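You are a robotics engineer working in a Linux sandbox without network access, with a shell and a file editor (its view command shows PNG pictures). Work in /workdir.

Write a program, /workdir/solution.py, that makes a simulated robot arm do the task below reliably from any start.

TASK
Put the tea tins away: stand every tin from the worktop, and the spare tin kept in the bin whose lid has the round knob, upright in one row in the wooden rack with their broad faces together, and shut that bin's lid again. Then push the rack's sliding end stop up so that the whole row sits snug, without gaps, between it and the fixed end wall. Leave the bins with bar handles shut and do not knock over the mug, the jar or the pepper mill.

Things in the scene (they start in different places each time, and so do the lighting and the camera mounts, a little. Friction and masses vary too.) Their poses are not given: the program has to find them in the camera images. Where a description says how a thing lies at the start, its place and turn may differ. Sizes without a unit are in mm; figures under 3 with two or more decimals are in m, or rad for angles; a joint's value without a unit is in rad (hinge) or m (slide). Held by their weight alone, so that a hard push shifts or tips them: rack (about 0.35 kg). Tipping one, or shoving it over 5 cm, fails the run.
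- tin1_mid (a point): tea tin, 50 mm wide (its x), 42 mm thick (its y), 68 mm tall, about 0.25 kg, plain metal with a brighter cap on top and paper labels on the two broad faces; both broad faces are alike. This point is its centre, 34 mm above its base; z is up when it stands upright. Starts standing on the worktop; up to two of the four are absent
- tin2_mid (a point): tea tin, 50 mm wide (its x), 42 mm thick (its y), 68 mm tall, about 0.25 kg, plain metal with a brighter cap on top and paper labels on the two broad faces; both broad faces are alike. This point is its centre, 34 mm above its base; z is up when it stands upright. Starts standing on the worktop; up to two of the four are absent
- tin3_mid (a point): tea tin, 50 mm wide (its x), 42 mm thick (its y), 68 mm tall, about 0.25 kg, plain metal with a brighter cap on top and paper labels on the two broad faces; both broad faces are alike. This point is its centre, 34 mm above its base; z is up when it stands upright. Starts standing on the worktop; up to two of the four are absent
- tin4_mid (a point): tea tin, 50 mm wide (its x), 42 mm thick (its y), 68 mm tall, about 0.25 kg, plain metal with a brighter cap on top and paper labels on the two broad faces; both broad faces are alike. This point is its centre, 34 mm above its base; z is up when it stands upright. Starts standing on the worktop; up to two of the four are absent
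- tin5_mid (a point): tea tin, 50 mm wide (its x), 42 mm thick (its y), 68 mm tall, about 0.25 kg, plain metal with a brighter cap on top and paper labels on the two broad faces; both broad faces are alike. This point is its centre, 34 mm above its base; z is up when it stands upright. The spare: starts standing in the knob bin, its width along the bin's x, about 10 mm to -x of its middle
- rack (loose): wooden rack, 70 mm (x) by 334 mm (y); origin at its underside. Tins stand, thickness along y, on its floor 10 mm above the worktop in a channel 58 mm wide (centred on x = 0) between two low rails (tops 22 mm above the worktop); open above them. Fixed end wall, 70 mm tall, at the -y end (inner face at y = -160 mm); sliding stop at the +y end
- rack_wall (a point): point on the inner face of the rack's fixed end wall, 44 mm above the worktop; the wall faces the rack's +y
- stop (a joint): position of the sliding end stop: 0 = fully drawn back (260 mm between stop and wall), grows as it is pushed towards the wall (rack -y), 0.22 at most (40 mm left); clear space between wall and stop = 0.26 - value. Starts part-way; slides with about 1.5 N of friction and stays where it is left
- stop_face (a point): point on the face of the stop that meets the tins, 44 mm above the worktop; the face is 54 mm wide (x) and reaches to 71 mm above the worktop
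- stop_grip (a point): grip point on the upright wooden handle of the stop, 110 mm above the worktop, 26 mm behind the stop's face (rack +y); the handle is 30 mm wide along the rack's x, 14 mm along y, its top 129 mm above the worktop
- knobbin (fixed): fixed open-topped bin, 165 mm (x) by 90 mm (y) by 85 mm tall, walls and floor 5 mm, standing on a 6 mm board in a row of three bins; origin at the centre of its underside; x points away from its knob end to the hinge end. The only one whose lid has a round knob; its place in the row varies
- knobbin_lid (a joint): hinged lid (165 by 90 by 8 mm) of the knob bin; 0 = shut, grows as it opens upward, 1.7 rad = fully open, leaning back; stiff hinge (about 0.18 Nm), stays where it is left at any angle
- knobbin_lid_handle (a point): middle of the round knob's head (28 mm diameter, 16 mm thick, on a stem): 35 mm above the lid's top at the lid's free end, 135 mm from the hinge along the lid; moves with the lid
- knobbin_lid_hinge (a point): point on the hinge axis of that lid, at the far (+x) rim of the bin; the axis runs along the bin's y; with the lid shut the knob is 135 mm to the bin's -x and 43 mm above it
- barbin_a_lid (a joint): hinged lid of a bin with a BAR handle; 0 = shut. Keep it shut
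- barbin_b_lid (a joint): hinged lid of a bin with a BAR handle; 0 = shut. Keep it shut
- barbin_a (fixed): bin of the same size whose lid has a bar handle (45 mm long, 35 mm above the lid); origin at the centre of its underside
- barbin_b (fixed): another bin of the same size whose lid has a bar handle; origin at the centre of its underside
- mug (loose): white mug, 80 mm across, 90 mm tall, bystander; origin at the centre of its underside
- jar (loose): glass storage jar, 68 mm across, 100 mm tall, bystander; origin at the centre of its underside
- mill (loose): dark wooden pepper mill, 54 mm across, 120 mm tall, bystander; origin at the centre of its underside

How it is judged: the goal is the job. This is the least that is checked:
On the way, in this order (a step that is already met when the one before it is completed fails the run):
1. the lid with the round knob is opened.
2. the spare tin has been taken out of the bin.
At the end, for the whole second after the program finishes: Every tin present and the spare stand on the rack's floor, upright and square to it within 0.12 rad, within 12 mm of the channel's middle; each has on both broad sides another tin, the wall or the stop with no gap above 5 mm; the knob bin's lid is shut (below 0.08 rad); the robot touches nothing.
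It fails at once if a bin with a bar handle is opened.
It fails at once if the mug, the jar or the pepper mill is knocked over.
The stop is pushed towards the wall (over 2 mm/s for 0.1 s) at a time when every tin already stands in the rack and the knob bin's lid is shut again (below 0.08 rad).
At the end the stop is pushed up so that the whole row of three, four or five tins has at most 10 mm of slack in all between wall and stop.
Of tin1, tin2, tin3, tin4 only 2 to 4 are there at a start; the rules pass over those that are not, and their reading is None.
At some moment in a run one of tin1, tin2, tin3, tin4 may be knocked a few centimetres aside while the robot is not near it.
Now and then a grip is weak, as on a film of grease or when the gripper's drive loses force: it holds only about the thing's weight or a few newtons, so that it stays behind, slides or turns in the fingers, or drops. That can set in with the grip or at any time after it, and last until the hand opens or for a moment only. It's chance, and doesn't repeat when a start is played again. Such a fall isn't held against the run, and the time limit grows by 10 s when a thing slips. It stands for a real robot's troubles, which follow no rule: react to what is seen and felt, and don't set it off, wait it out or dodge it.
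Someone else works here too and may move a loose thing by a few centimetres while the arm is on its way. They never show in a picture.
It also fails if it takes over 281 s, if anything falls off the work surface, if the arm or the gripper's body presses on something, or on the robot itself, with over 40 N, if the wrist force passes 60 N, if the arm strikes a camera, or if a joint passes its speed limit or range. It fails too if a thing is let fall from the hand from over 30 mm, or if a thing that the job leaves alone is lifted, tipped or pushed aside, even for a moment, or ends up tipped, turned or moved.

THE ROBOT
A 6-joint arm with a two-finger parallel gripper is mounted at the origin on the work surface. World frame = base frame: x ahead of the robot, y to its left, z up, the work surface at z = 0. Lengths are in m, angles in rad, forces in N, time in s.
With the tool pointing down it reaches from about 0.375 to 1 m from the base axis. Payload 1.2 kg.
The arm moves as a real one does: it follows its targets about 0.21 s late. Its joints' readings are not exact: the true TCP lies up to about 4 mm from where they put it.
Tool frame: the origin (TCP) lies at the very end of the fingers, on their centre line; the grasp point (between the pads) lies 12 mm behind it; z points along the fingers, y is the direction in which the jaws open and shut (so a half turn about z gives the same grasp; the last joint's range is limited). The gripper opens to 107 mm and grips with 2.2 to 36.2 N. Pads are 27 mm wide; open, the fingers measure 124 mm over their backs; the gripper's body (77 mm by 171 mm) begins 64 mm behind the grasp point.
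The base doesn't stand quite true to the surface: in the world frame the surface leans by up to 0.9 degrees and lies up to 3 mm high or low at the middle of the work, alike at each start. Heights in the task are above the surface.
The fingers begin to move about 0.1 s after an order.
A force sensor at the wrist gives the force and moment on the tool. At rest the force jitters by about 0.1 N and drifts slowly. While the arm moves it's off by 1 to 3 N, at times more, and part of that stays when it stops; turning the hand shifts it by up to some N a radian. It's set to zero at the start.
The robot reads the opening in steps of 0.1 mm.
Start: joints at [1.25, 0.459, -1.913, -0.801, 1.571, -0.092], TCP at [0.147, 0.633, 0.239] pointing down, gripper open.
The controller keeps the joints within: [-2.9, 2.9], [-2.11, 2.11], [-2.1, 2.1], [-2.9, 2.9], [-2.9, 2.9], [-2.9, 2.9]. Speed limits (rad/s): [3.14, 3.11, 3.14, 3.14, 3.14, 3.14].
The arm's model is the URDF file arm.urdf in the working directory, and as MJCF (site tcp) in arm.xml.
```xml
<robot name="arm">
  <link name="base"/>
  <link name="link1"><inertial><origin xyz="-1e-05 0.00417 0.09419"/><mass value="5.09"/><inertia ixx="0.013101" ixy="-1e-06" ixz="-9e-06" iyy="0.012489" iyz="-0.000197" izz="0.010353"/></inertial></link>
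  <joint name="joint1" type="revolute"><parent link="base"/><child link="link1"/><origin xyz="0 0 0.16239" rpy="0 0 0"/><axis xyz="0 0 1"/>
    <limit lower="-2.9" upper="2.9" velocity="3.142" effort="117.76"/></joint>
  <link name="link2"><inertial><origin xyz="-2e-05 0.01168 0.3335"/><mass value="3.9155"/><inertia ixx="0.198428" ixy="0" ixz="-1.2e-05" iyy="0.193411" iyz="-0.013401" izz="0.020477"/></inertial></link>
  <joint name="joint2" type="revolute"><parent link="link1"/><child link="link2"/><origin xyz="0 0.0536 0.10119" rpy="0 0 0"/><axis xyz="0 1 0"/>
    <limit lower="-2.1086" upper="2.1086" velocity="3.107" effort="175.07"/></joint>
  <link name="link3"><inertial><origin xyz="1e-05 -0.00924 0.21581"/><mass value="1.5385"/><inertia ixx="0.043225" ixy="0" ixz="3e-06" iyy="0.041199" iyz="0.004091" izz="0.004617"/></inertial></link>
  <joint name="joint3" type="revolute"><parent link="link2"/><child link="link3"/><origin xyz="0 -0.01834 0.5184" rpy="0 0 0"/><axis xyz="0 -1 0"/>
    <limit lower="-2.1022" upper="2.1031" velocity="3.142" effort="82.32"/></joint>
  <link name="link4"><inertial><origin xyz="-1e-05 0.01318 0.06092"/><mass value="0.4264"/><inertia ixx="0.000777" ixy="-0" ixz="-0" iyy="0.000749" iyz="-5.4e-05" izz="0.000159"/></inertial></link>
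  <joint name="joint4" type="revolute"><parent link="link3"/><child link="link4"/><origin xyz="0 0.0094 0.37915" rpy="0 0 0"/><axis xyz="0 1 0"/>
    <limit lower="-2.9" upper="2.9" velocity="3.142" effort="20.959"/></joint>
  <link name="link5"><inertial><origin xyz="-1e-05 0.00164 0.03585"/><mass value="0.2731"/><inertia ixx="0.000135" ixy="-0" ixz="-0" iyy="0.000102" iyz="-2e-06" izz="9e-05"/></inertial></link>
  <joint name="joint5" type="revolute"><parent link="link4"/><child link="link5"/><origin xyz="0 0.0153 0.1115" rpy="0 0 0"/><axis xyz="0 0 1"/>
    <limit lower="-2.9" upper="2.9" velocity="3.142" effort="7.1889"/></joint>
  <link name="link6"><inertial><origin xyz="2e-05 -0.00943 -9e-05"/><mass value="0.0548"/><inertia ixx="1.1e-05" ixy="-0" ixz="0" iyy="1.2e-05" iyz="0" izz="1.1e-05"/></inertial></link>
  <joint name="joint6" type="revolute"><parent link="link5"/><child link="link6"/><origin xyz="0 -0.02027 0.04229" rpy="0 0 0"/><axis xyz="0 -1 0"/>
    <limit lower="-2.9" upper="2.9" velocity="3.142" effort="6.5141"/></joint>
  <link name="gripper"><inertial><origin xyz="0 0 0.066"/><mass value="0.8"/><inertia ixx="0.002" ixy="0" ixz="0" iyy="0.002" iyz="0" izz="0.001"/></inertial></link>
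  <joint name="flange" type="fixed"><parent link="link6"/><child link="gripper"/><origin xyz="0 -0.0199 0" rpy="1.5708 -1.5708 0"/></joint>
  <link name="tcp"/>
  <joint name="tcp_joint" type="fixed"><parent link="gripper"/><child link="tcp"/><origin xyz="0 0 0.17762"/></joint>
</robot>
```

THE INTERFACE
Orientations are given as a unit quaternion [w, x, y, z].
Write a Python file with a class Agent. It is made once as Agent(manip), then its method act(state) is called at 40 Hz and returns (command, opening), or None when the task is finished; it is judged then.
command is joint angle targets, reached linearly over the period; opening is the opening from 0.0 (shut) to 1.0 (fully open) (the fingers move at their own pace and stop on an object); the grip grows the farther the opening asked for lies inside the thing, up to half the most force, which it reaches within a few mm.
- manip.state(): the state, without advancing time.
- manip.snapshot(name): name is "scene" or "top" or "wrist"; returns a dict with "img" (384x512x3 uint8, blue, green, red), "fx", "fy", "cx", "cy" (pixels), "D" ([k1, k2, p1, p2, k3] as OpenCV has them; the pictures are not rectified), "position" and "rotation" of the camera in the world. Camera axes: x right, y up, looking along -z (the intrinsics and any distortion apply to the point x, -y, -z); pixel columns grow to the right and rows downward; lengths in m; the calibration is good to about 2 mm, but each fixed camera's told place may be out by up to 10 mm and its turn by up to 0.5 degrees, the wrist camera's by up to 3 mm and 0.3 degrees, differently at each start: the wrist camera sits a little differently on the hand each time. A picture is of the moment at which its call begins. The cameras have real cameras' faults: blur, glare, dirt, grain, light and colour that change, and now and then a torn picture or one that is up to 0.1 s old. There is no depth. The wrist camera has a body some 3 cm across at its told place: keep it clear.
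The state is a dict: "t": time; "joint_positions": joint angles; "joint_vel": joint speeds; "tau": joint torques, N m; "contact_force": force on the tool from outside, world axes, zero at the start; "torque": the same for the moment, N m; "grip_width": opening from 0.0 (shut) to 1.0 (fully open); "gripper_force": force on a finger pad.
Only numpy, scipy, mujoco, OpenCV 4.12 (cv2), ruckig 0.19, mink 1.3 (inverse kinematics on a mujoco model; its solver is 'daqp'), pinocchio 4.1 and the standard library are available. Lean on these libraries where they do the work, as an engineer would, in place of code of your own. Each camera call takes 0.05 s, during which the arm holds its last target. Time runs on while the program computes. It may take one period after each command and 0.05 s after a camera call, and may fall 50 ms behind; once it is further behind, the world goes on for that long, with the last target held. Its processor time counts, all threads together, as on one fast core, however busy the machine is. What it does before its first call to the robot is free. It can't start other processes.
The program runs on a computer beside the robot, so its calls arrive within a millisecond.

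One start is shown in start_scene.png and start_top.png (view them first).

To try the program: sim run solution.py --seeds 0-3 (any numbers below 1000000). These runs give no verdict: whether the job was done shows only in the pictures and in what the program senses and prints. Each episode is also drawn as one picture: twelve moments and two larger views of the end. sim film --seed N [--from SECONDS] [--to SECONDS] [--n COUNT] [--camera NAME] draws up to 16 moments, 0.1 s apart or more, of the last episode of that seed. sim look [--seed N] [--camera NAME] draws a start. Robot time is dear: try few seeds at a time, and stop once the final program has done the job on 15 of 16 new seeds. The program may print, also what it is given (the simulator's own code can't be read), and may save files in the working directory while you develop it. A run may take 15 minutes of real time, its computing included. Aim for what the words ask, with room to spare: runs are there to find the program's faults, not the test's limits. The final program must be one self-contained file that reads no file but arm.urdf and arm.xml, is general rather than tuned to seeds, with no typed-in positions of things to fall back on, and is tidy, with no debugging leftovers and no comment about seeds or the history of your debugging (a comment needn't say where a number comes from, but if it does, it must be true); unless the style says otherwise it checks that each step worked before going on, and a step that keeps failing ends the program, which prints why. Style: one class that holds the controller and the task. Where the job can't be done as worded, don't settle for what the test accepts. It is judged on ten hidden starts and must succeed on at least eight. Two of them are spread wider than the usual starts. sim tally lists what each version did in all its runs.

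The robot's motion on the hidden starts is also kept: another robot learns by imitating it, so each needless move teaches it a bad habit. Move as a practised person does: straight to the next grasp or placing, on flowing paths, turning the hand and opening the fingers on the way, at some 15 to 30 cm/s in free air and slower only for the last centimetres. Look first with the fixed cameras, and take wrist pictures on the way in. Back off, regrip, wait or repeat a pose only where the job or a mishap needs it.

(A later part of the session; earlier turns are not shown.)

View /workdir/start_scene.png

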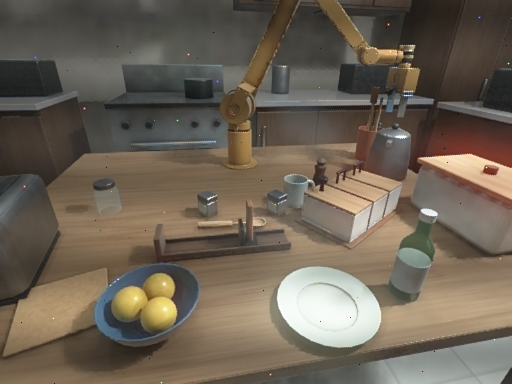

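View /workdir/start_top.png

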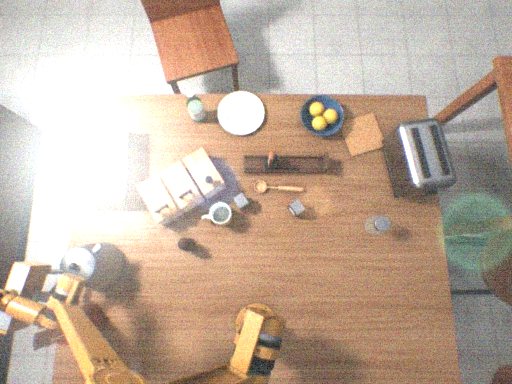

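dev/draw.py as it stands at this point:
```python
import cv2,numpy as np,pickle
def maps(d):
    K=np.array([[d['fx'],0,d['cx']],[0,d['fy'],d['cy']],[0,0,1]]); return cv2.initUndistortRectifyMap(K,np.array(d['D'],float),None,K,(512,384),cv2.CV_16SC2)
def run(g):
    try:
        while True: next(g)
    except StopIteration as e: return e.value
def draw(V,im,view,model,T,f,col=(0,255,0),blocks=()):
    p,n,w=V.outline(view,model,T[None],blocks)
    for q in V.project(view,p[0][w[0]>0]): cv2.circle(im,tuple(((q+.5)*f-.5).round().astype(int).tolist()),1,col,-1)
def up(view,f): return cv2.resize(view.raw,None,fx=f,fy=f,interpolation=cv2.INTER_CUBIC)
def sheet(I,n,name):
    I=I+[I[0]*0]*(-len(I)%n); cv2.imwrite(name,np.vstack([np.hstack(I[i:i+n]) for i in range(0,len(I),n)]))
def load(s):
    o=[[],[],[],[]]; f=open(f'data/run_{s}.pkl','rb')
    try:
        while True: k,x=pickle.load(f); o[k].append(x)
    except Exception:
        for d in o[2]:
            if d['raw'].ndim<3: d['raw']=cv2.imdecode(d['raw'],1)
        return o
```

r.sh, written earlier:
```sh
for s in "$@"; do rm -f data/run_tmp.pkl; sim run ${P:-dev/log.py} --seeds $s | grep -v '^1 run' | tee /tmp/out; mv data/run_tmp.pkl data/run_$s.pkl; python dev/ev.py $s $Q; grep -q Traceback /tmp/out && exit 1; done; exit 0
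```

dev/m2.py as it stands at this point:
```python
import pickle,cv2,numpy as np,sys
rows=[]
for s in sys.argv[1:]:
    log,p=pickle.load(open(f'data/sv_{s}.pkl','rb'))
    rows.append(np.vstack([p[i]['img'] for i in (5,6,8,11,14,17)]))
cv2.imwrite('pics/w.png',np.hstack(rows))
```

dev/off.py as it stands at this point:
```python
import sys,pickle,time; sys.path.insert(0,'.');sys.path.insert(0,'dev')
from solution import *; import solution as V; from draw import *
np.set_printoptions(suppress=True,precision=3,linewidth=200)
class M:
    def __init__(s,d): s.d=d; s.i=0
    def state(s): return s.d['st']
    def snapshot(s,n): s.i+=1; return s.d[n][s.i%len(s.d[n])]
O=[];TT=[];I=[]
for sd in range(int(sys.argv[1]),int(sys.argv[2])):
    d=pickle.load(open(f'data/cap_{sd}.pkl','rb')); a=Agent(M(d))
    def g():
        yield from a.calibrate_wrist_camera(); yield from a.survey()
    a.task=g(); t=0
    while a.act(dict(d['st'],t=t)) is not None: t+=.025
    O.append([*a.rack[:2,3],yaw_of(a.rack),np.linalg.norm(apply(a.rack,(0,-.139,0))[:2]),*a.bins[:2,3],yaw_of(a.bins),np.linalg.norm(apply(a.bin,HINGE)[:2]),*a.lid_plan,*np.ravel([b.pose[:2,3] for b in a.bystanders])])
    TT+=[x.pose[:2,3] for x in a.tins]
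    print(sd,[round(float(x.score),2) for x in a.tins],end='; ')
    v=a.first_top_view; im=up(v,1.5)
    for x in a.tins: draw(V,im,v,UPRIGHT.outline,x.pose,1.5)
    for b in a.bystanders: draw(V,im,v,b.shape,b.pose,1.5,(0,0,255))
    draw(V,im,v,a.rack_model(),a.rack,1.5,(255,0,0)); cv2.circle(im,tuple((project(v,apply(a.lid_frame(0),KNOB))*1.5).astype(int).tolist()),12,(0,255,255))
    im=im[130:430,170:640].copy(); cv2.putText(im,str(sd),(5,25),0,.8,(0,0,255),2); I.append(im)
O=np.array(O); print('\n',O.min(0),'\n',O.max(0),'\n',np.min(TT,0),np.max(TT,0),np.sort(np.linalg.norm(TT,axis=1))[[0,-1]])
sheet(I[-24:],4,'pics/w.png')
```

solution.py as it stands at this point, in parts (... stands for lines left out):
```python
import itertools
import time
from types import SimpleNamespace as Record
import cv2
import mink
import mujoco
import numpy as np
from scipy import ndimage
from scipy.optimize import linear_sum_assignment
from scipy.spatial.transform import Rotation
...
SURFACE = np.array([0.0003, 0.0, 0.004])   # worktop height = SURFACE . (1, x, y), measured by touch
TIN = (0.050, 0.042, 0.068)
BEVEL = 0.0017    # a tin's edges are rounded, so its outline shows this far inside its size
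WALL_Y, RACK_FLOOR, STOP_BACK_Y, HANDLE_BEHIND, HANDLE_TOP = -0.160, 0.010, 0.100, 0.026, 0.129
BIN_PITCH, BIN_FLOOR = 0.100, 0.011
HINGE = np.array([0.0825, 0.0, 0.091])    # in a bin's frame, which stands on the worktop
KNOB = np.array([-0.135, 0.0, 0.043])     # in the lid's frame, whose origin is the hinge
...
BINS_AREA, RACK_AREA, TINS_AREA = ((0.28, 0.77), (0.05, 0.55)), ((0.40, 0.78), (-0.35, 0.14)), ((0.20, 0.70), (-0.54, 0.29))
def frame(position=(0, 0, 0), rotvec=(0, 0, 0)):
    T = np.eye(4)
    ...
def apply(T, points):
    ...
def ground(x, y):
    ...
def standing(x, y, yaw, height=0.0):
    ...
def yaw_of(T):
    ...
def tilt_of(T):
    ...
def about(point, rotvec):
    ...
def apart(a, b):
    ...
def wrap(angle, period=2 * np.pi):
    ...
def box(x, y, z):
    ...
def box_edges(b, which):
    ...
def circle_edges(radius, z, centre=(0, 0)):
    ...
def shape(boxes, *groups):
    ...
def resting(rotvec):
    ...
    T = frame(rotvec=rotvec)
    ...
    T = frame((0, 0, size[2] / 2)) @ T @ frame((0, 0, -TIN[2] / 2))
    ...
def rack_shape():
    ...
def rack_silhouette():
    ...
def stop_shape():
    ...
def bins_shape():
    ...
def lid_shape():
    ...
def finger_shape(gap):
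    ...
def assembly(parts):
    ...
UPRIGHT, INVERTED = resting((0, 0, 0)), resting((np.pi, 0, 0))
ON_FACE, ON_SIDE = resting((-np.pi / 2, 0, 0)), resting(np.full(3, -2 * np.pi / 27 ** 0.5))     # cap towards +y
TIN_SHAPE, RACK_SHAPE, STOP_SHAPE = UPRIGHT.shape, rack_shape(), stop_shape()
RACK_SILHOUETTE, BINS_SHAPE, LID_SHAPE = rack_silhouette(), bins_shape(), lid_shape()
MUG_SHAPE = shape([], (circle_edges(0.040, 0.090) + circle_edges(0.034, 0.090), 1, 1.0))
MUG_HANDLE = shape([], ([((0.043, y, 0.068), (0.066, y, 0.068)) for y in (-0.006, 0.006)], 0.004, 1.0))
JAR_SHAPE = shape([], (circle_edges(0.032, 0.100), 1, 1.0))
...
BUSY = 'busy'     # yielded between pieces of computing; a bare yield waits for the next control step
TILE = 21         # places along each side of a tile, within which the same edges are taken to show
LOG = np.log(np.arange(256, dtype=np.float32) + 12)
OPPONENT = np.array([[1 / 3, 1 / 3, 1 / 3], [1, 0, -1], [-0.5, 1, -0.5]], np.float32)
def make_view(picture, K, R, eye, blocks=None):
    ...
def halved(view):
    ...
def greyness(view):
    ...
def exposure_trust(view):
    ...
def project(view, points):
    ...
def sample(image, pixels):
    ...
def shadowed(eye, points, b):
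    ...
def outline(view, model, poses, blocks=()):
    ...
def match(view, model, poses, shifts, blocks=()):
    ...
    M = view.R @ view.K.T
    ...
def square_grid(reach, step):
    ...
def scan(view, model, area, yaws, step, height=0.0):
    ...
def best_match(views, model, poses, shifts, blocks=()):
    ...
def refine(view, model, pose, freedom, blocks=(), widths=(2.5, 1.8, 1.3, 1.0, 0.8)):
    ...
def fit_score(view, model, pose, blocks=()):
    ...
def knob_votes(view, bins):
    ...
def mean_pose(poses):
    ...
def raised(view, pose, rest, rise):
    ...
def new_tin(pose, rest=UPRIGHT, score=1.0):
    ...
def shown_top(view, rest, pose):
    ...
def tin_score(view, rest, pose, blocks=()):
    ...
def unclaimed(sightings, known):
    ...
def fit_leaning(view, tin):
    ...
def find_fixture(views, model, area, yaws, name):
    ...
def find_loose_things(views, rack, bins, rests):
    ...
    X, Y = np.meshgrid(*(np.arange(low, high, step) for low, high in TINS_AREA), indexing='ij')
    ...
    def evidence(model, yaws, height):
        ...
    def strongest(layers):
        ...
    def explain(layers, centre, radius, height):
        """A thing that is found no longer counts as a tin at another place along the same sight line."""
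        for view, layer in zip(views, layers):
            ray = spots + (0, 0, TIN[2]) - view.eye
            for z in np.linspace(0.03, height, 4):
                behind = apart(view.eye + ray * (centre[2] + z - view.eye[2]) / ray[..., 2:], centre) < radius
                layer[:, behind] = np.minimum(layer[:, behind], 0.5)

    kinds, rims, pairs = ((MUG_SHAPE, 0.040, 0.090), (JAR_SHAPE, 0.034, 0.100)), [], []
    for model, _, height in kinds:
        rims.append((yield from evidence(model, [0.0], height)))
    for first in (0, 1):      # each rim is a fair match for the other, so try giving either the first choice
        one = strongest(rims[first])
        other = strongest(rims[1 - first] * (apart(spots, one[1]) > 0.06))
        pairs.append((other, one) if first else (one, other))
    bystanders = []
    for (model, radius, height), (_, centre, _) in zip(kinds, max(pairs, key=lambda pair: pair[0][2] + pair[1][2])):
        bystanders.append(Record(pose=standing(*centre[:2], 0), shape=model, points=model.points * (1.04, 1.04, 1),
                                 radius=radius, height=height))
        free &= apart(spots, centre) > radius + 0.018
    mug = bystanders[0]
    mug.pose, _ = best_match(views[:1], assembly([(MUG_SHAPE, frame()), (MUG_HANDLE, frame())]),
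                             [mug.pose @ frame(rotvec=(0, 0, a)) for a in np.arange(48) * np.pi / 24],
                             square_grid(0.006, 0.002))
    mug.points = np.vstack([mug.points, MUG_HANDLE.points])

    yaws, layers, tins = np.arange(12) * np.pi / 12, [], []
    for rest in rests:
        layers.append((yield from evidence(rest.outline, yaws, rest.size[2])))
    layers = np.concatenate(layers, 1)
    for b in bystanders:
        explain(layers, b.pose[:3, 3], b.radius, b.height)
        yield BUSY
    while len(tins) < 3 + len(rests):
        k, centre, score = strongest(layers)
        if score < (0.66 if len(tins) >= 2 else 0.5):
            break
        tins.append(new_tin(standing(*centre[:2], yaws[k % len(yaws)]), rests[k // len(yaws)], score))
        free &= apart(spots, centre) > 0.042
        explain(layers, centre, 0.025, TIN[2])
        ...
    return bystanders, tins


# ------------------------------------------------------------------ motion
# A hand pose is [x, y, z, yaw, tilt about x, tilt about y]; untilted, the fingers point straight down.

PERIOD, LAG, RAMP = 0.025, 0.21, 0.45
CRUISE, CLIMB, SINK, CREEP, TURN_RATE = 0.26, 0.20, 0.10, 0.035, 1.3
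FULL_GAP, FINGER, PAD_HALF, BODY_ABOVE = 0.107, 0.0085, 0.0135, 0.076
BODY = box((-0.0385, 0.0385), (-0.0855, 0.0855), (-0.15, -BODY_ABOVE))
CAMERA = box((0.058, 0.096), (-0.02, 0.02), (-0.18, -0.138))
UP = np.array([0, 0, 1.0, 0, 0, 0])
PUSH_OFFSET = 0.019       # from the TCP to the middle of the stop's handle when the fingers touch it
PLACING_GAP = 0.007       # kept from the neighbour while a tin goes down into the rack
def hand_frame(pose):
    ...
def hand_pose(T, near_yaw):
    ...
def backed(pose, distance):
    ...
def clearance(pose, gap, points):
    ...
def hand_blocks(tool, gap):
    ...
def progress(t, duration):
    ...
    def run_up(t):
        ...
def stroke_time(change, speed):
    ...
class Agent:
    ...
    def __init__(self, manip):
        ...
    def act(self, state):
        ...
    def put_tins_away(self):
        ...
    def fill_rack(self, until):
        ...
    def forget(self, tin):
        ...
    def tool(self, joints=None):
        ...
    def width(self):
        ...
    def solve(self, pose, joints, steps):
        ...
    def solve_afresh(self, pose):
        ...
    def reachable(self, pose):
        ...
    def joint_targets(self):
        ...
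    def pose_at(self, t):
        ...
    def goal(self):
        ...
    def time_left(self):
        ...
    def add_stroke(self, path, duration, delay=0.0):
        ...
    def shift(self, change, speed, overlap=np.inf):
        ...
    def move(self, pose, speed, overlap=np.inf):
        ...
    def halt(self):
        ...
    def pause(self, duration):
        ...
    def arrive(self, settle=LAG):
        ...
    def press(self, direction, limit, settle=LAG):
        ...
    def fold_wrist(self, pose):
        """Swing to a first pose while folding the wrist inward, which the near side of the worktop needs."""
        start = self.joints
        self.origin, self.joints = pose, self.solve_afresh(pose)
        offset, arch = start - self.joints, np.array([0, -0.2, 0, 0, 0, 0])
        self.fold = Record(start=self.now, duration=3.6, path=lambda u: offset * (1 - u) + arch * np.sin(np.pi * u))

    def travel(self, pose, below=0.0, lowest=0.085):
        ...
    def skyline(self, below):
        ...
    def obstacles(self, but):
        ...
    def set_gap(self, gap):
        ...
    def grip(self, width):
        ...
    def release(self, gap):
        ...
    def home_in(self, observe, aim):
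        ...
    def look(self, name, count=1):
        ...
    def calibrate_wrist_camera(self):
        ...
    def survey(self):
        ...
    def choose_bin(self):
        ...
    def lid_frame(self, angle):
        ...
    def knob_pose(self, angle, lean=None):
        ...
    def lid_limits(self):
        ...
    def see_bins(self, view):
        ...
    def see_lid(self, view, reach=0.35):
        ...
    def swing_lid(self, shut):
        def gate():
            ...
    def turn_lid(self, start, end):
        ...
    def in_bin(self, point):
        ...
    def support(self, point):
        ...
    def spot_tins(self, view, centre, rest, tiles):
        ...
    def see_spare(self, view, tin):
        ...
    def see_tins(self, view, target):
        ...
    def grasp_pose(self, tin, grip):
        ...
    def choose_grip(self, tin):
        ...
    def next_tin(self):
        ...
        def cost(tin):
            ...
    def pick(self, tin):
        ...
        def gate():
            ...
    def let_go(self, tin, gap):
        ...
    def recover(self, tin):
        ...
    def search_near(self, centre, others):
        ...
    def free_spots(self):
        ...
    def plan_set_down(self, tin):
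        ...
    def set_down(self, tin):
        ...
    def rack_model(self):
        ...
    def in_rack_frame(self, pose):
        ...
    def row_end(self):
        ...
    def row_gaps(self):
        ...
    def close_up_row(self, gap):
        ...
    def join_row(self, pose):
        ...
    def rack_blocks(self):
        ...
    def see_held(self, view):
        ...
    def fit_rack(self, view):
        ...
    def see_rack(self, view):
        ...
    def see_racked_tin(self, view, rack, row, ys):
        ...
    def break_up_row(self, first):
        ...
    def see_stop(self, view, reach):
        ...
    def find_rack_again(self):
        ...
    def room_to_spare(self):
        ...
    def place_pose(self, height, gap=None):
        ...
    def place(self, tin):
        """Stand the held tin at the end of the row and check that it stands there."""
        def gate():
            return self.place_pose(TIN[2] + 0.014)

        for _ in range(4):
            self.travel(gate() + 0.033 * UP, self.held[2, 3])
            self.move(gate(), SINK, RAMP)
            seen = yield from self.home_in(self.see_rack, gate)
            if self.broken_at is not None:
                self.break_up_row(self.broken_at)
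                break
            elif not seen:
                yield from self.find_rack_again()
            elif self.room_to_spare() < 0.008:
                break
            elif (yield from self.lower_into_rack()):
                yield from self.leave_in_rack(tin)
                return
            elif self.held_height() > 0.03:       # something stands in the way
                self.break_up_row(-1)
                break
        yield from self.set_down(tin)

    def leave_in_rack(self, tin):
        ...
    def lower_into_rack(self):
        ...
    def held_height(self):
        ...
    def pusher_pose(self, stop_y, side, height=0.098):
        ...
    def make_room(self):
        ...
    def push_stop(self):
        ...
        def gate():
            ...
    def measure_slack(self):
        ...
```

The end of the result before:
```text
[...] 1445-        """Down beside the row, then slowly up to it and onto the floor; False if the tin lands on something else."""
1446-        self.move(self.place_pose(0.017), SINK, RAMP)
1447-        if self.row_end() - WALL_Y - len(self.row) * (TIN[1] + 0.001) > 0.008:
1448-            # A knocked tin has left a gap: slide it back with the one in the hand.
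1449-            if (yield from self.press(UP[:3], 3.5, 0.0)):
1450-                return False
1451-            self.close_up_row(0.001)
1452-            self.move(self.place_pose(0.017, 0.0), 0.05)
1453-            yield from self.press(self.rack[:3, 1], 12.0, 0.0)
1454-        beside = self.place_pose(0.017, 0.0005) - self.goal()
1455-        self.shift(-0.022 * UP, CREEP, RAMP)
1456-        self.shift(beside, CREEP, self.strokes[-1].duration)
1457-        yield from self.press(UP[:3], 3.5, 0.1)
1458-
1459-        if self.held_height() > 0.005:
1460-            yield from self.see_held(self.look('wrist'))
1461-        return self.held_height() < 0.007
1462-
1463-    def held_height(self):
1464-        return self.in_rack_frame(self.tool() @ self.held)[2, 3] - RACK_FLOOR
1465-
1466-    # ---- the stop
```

```bash
cd /workdir; export OPENBLAS_NUM_THREADS=1; sed -i 's/self.travel(gate() + 0.033 \* UP, self.held\[2, 3\])/self.travel(gate() + 0.033 * UP, self.held[2, 3] + 0.006)/' solution.py; cat > dev/pl.py <<'E'
import sys; sys.path.insert(0,'dev')
from draw import *
L,N,V,E=load(sys.argv[1]); t=np.array([l[0]['t'] for l in L]); P=np.array([l[3][:3,3] for l in L]); yaw=np.unwrap([np.arctan2(l[3][1,0],l[3][0,0]) for l in L]); w=np.array([l[0]['grip_width'] for l in L])
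v=np.linalg.norm(np.gradient(P,t,axis=0),axis=1); im=np.full((1400,1900,3),255,'u1'); k=1880/t[-1]
for y,sc,base,c in ((v,900,300,(0,0,0)),(P[:,2],900,620,(255,0,0)),(yaw-yaw.min(),50,850,(0,128,0)),(w,100,850,(0,0,255))):
    cv2.polylines(im,[np.c_[t*k,base-y*sc].astype('i4')],0,c,1); cv2.line(im,(0,base),(1900,base),(180,)*3)
for s in range(0,int(t[-1]),2): cv2.putText(im,str(s),(int(s*k),320),0,.45,(0,0,0))
cv2.polylines(im,[np.c_[650-P[:,1]*900,1500-P[:,0]*900].astype('i4')],0,(0,0,0),1)
cv2.polylines(im,[np.c_[1550-P[:,1]*900-100,1350-P[:,2]*900].astype('i4')],0,(0,0,0),1)
cv2.imwrite('pics/w.png',im)
E
python dev/pl.py 45
```

View /workdir/pics/w.png

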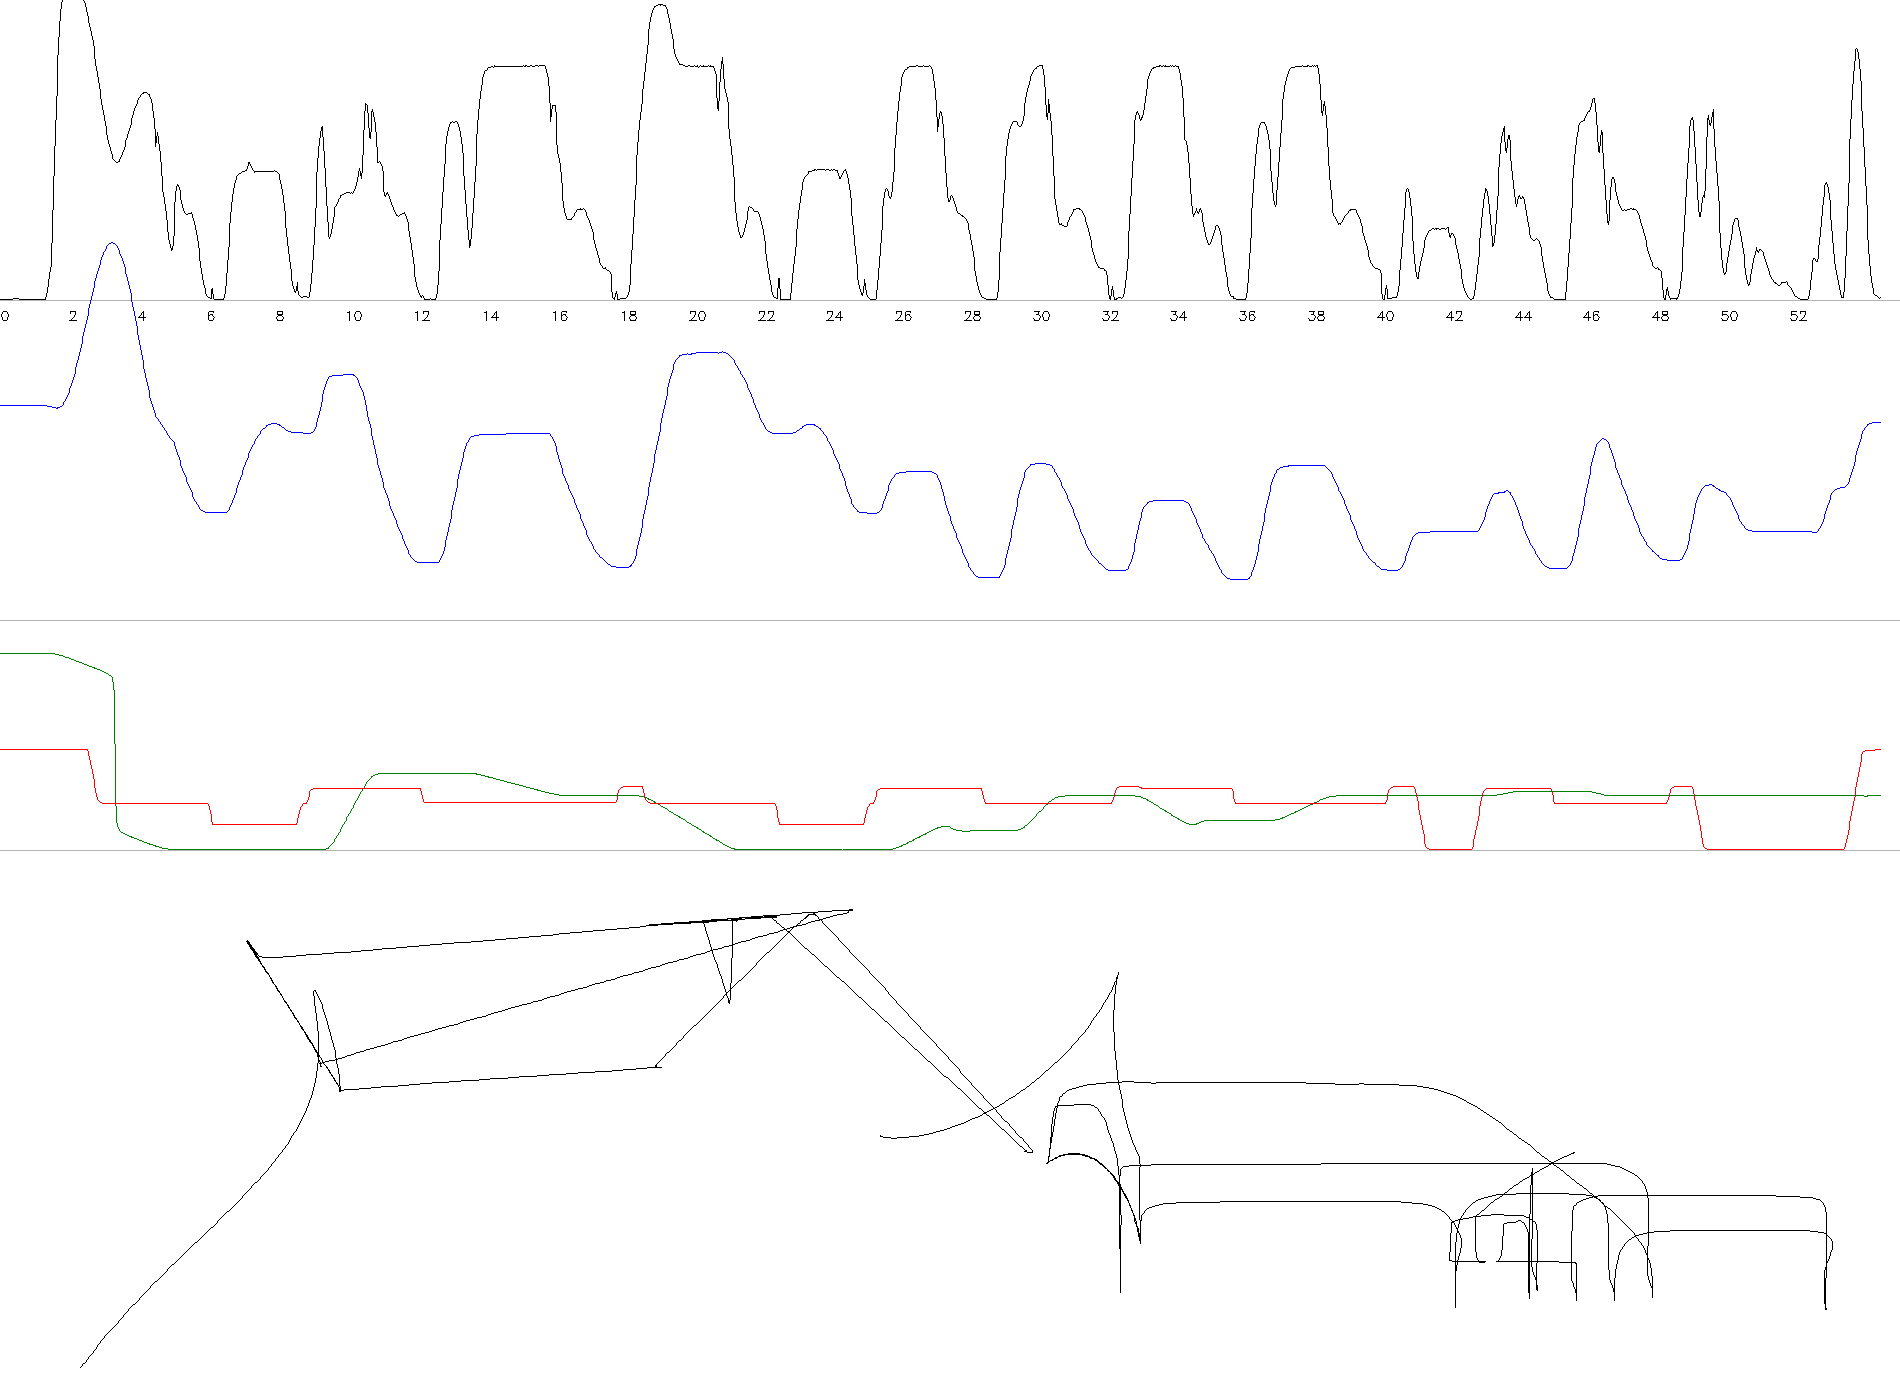

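```bash
cd /workdir; export OPENBLAS_NUM_THREADS=1; sed -i 's/duration=3.6,/duration=4.2,/; s/= 0.26, 0.20, 0.10, 0.035, 1.3/= 0.25, 0.18, 0.10, 0.035, 1.3/' solution.py; sed 's/0.66 if len(tins) >= 2 else 0.5/0.4/; s/< 3 + len(rests)/< 5/' solution.py > /tmp/solution.py; sed "s#sys.path.insert(0,'.')#sys.path.insert(0,'/tmp')#" dev/off.py > /tmp/off.py; python /tmp/off.py 0 48 | head -1; Q=1 bash dev/r.sh 31 38 43 26 | cut -c1-200
```

```text
0 [0.96, 0.89, 0.42, 0.4]; 1 [1.02, 1.0, 0.98, 0.97, 0.52]; 2 [0.93, 0.88, 0.43]; 3 [0.93, 0.92, 0.9, 0.89, 0.5]; 4 [0.99, 0.96, 0.95, 0.49, 0.44]; 5 [0.89, 0.89, 0.88, 0.86, 0.5]; 6 [1.04, 1.02, 1.01, 0.93, 0.49]; 7 [1.0, 0.95, 0.89, 0.46, 0.45]; 8 [0.98, 0.97, 0.96, 0.41]; 9 [0.93, 0.83, 0.83, 0.42, 0.41]; 10 [0.97, 0.96, 0.95, 0.94, 0.48]; 11 [0.98, 0.97, 0.88, 0.84, 0.58]; 12 [0.99, 0.98, 0.93, 0.9, 0.47]; 13 [0.96, 0.92, 0.48]; 14 [0.92, 0.91, 0.91, 0.89, 0.55]; 15 [1.02, 0.99, 0.94, 0.48, 0.43]; 16 [0.98, 0.97, 0.97, 0.95]; 17 [0.97, 0.97, 0.61, 0.48, 0.46]; 18 [1.01, 0.98, 0.92, 0.5, 0.43]; 19 [0.99, 0.95, 0.89, 0.82, 0.43]; 20 [0.98, 0.9]; 21 [1.01, 0.93, 0.43, 0.43, 0.42]; 22 [1.01, 0.99, 0.82, 0.47, 0.44]; 23 [0.96, 0.8, 0.5, 0.44, 0.43]; 24 [0.98, 0.96, 0.9, 0.87, 0.49]; 25 [1.02, 0.96, 0.96, 0.93, 0.41]; 26 [1.05, 1.04, 1.02, 0.99, 0.52]; 27 [1.03, 0.99, 0.48, 0.43, 0.42]; 28 [0.99, 0.99, 0.96, 0.93, 0.46]; 29 [0.99, 0.98, 0.96, 0.96, 0.43]; 30 [0.96, 0.95, 0.85, 0.45, 0.45]; 31 [0.99, 0.97, 0.84, 0.46, 0.43]; 32 [1.01, 0.99, 0.98, 0.49, 0.46]; 33 [1.05, 1.03, 0.97, 0.46]; 34 [0.91, 0.89, 0.86, 0.82, 0.46]; 35 [1.05, 1.0, 0.56, 0.45, 0.41]; 36 [0.95, 0.95, 0.93, 0.54, 0.48]; 37 [0.91, 0.76, 0.48]; 38 [1.01, 0.98, 0.91, 0.45, 0.42]; 39 [1.01, 1.0, 0.93, 0.93, 0.56]; 40 [0.99, 0.96, 0.48, 0.42]; 41 [0.97, 0.88, 0.5, 0.49, 0.44]; 42 [0.91, 0.91, 0.9, 0.9, 0.59]; 43 [1.04, 1.02, 0.41]; 44 [0.96, 0.94, 0.49]; 45 [0.96, 0.9, 0.74, 0.45, 0.43]; 46 [0.99, 0.97, 0.97, 0.77, 0.43]; 47 [0.96, 0.93, 0.89, 0.43, 0.43]; 
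seed 31: ran (59.79 s, 0.22 s of it while the program computed)
  peaks (forces smoothed over 0.04 s; joint_speed as a share of its limit): {'wrist_N': 10.31, 'joint_speed': 0.43}; upsets: ['tin1 was moved 18 mm at 36.3 s', 'tin4 knocked at 36.8 s']
  printed:
    Done: 4 tins stand snug in the rack and the lid is shut.
    CHECK n 4 x [-2.5  4.5 -0.7 -0.8] gaps [1.5 1.4 0.2 0.1 0.1] yaw [-0.01 -0.01 -0.   -0.  ] s [0.97 0.9  0.88 0.91] slack 3.4 lid 0.000
seed 31 drawn, picture: /workdir/pics/film_82_31.png
    57.12 slack 0.0020000000000000018
    57.12 end
    cpu [0.033, 0.036, 0.038, 0.077]
seed 38: ran (67.03 s, 0.2 s of it while the program computed)
  peaks (forces smoothed over 0.04 s; joint_speed as a share of its limit): {'wrist_N': 12.6, 'joint_speed': 0.56}; upsets: ['tin1 was moved 34 mm at 16.4 s']
  printed:
    A tin slipped from the fingers at 49.1 s.
    A tin slipped from the fingers at 52.3 s.
    Done: 4 tins stand snug in the rack and the lid is shut.
    CHECK n 4 x [-0.4 -0.9 -1.  -0.9] gaps [ 1.1  0.6 -0.1  0.1  0.5] yaw [ 0.01  0.    0.01 -0.  ] s [0.94 0.95 0.94 0.94] slack 2.2 lid 0.000
seed 38 drawn, picture: /workdir/pics/film_83_38.png
    50.05 search_near (([0.05 , 0.042, 0.068]), False, np.float32(0.83), ([ 0.314, -0.277, -0.001]), (0.0))
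    50.05 recover 0.92s None 
    53.25 search_near (([0.05 , 0.042, 0.068]), False, np.float32(0.84), ([ 0.313, -0.278, -0.001]), (0.0))
    53.25 recover 0.92s None 
    64.35 slack 0.0020000000000000018
    64.35 end
    cpu [0.034, 0.034, 0.038, 0.073]
seed 43: ran (50.33 s, 0.25 s of it while the program computed)
  peaks (forces smoothed over 0.04 s; joint_speed as a share of its limit): {'wrist_N': 10.63, 'joint_speed': 0.43}; upsets: ['tin3 knocked at 32.9 s']
  printed:
    Done: 3 tins stand snug in the rack and the lid is shut.
    CHECK n 3 x [-2.7 -1.5 -0.6] gaps [-0.7  1.5  0.1 -0. ] yaw [0. 0. 0.] s [0.95 0.97 0.97] slack 0.8 lid 0.000
seed 43 drawn, picture: /workdir/pics/film_84_43.png
    47.70 slack -2.7755575615628914e-17
    47.70 end
    cpu [0.03, 0.03, 0.039, 0.074]
seed 26: ran (66.0 s, 0.25 s of it while the program computed)
  peaks (forces smoothed over 0.04 s; joint_speed as a share of its limit): {'wrist_N': 11.95, 'joint_speed': 0.48}; upsets: ['tin1 knocked at 56.4 s']
  printed:
    Done: 5 tins stand snug in the rack and the lid is shut.
    CHECK n 5 x [-1.8 -1.7 -4.3 -0.8  0.5] gaps [ 1.2  0.1 -0.2 -0.1  0.4 -4.6] yaw [ 0.01  0.01  0.   -0.    0.  ] s [0.97 0.97 0.97 0.94 0.95] slack -3.2 lid 0.000
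seed 26 drawn, picture: /workdir/pics/film_85_26.png
    63.15 slack -0.0010000000000000009
    63.15 end
    cpu [0.035, 0.036, 0.038, 0.077]
```

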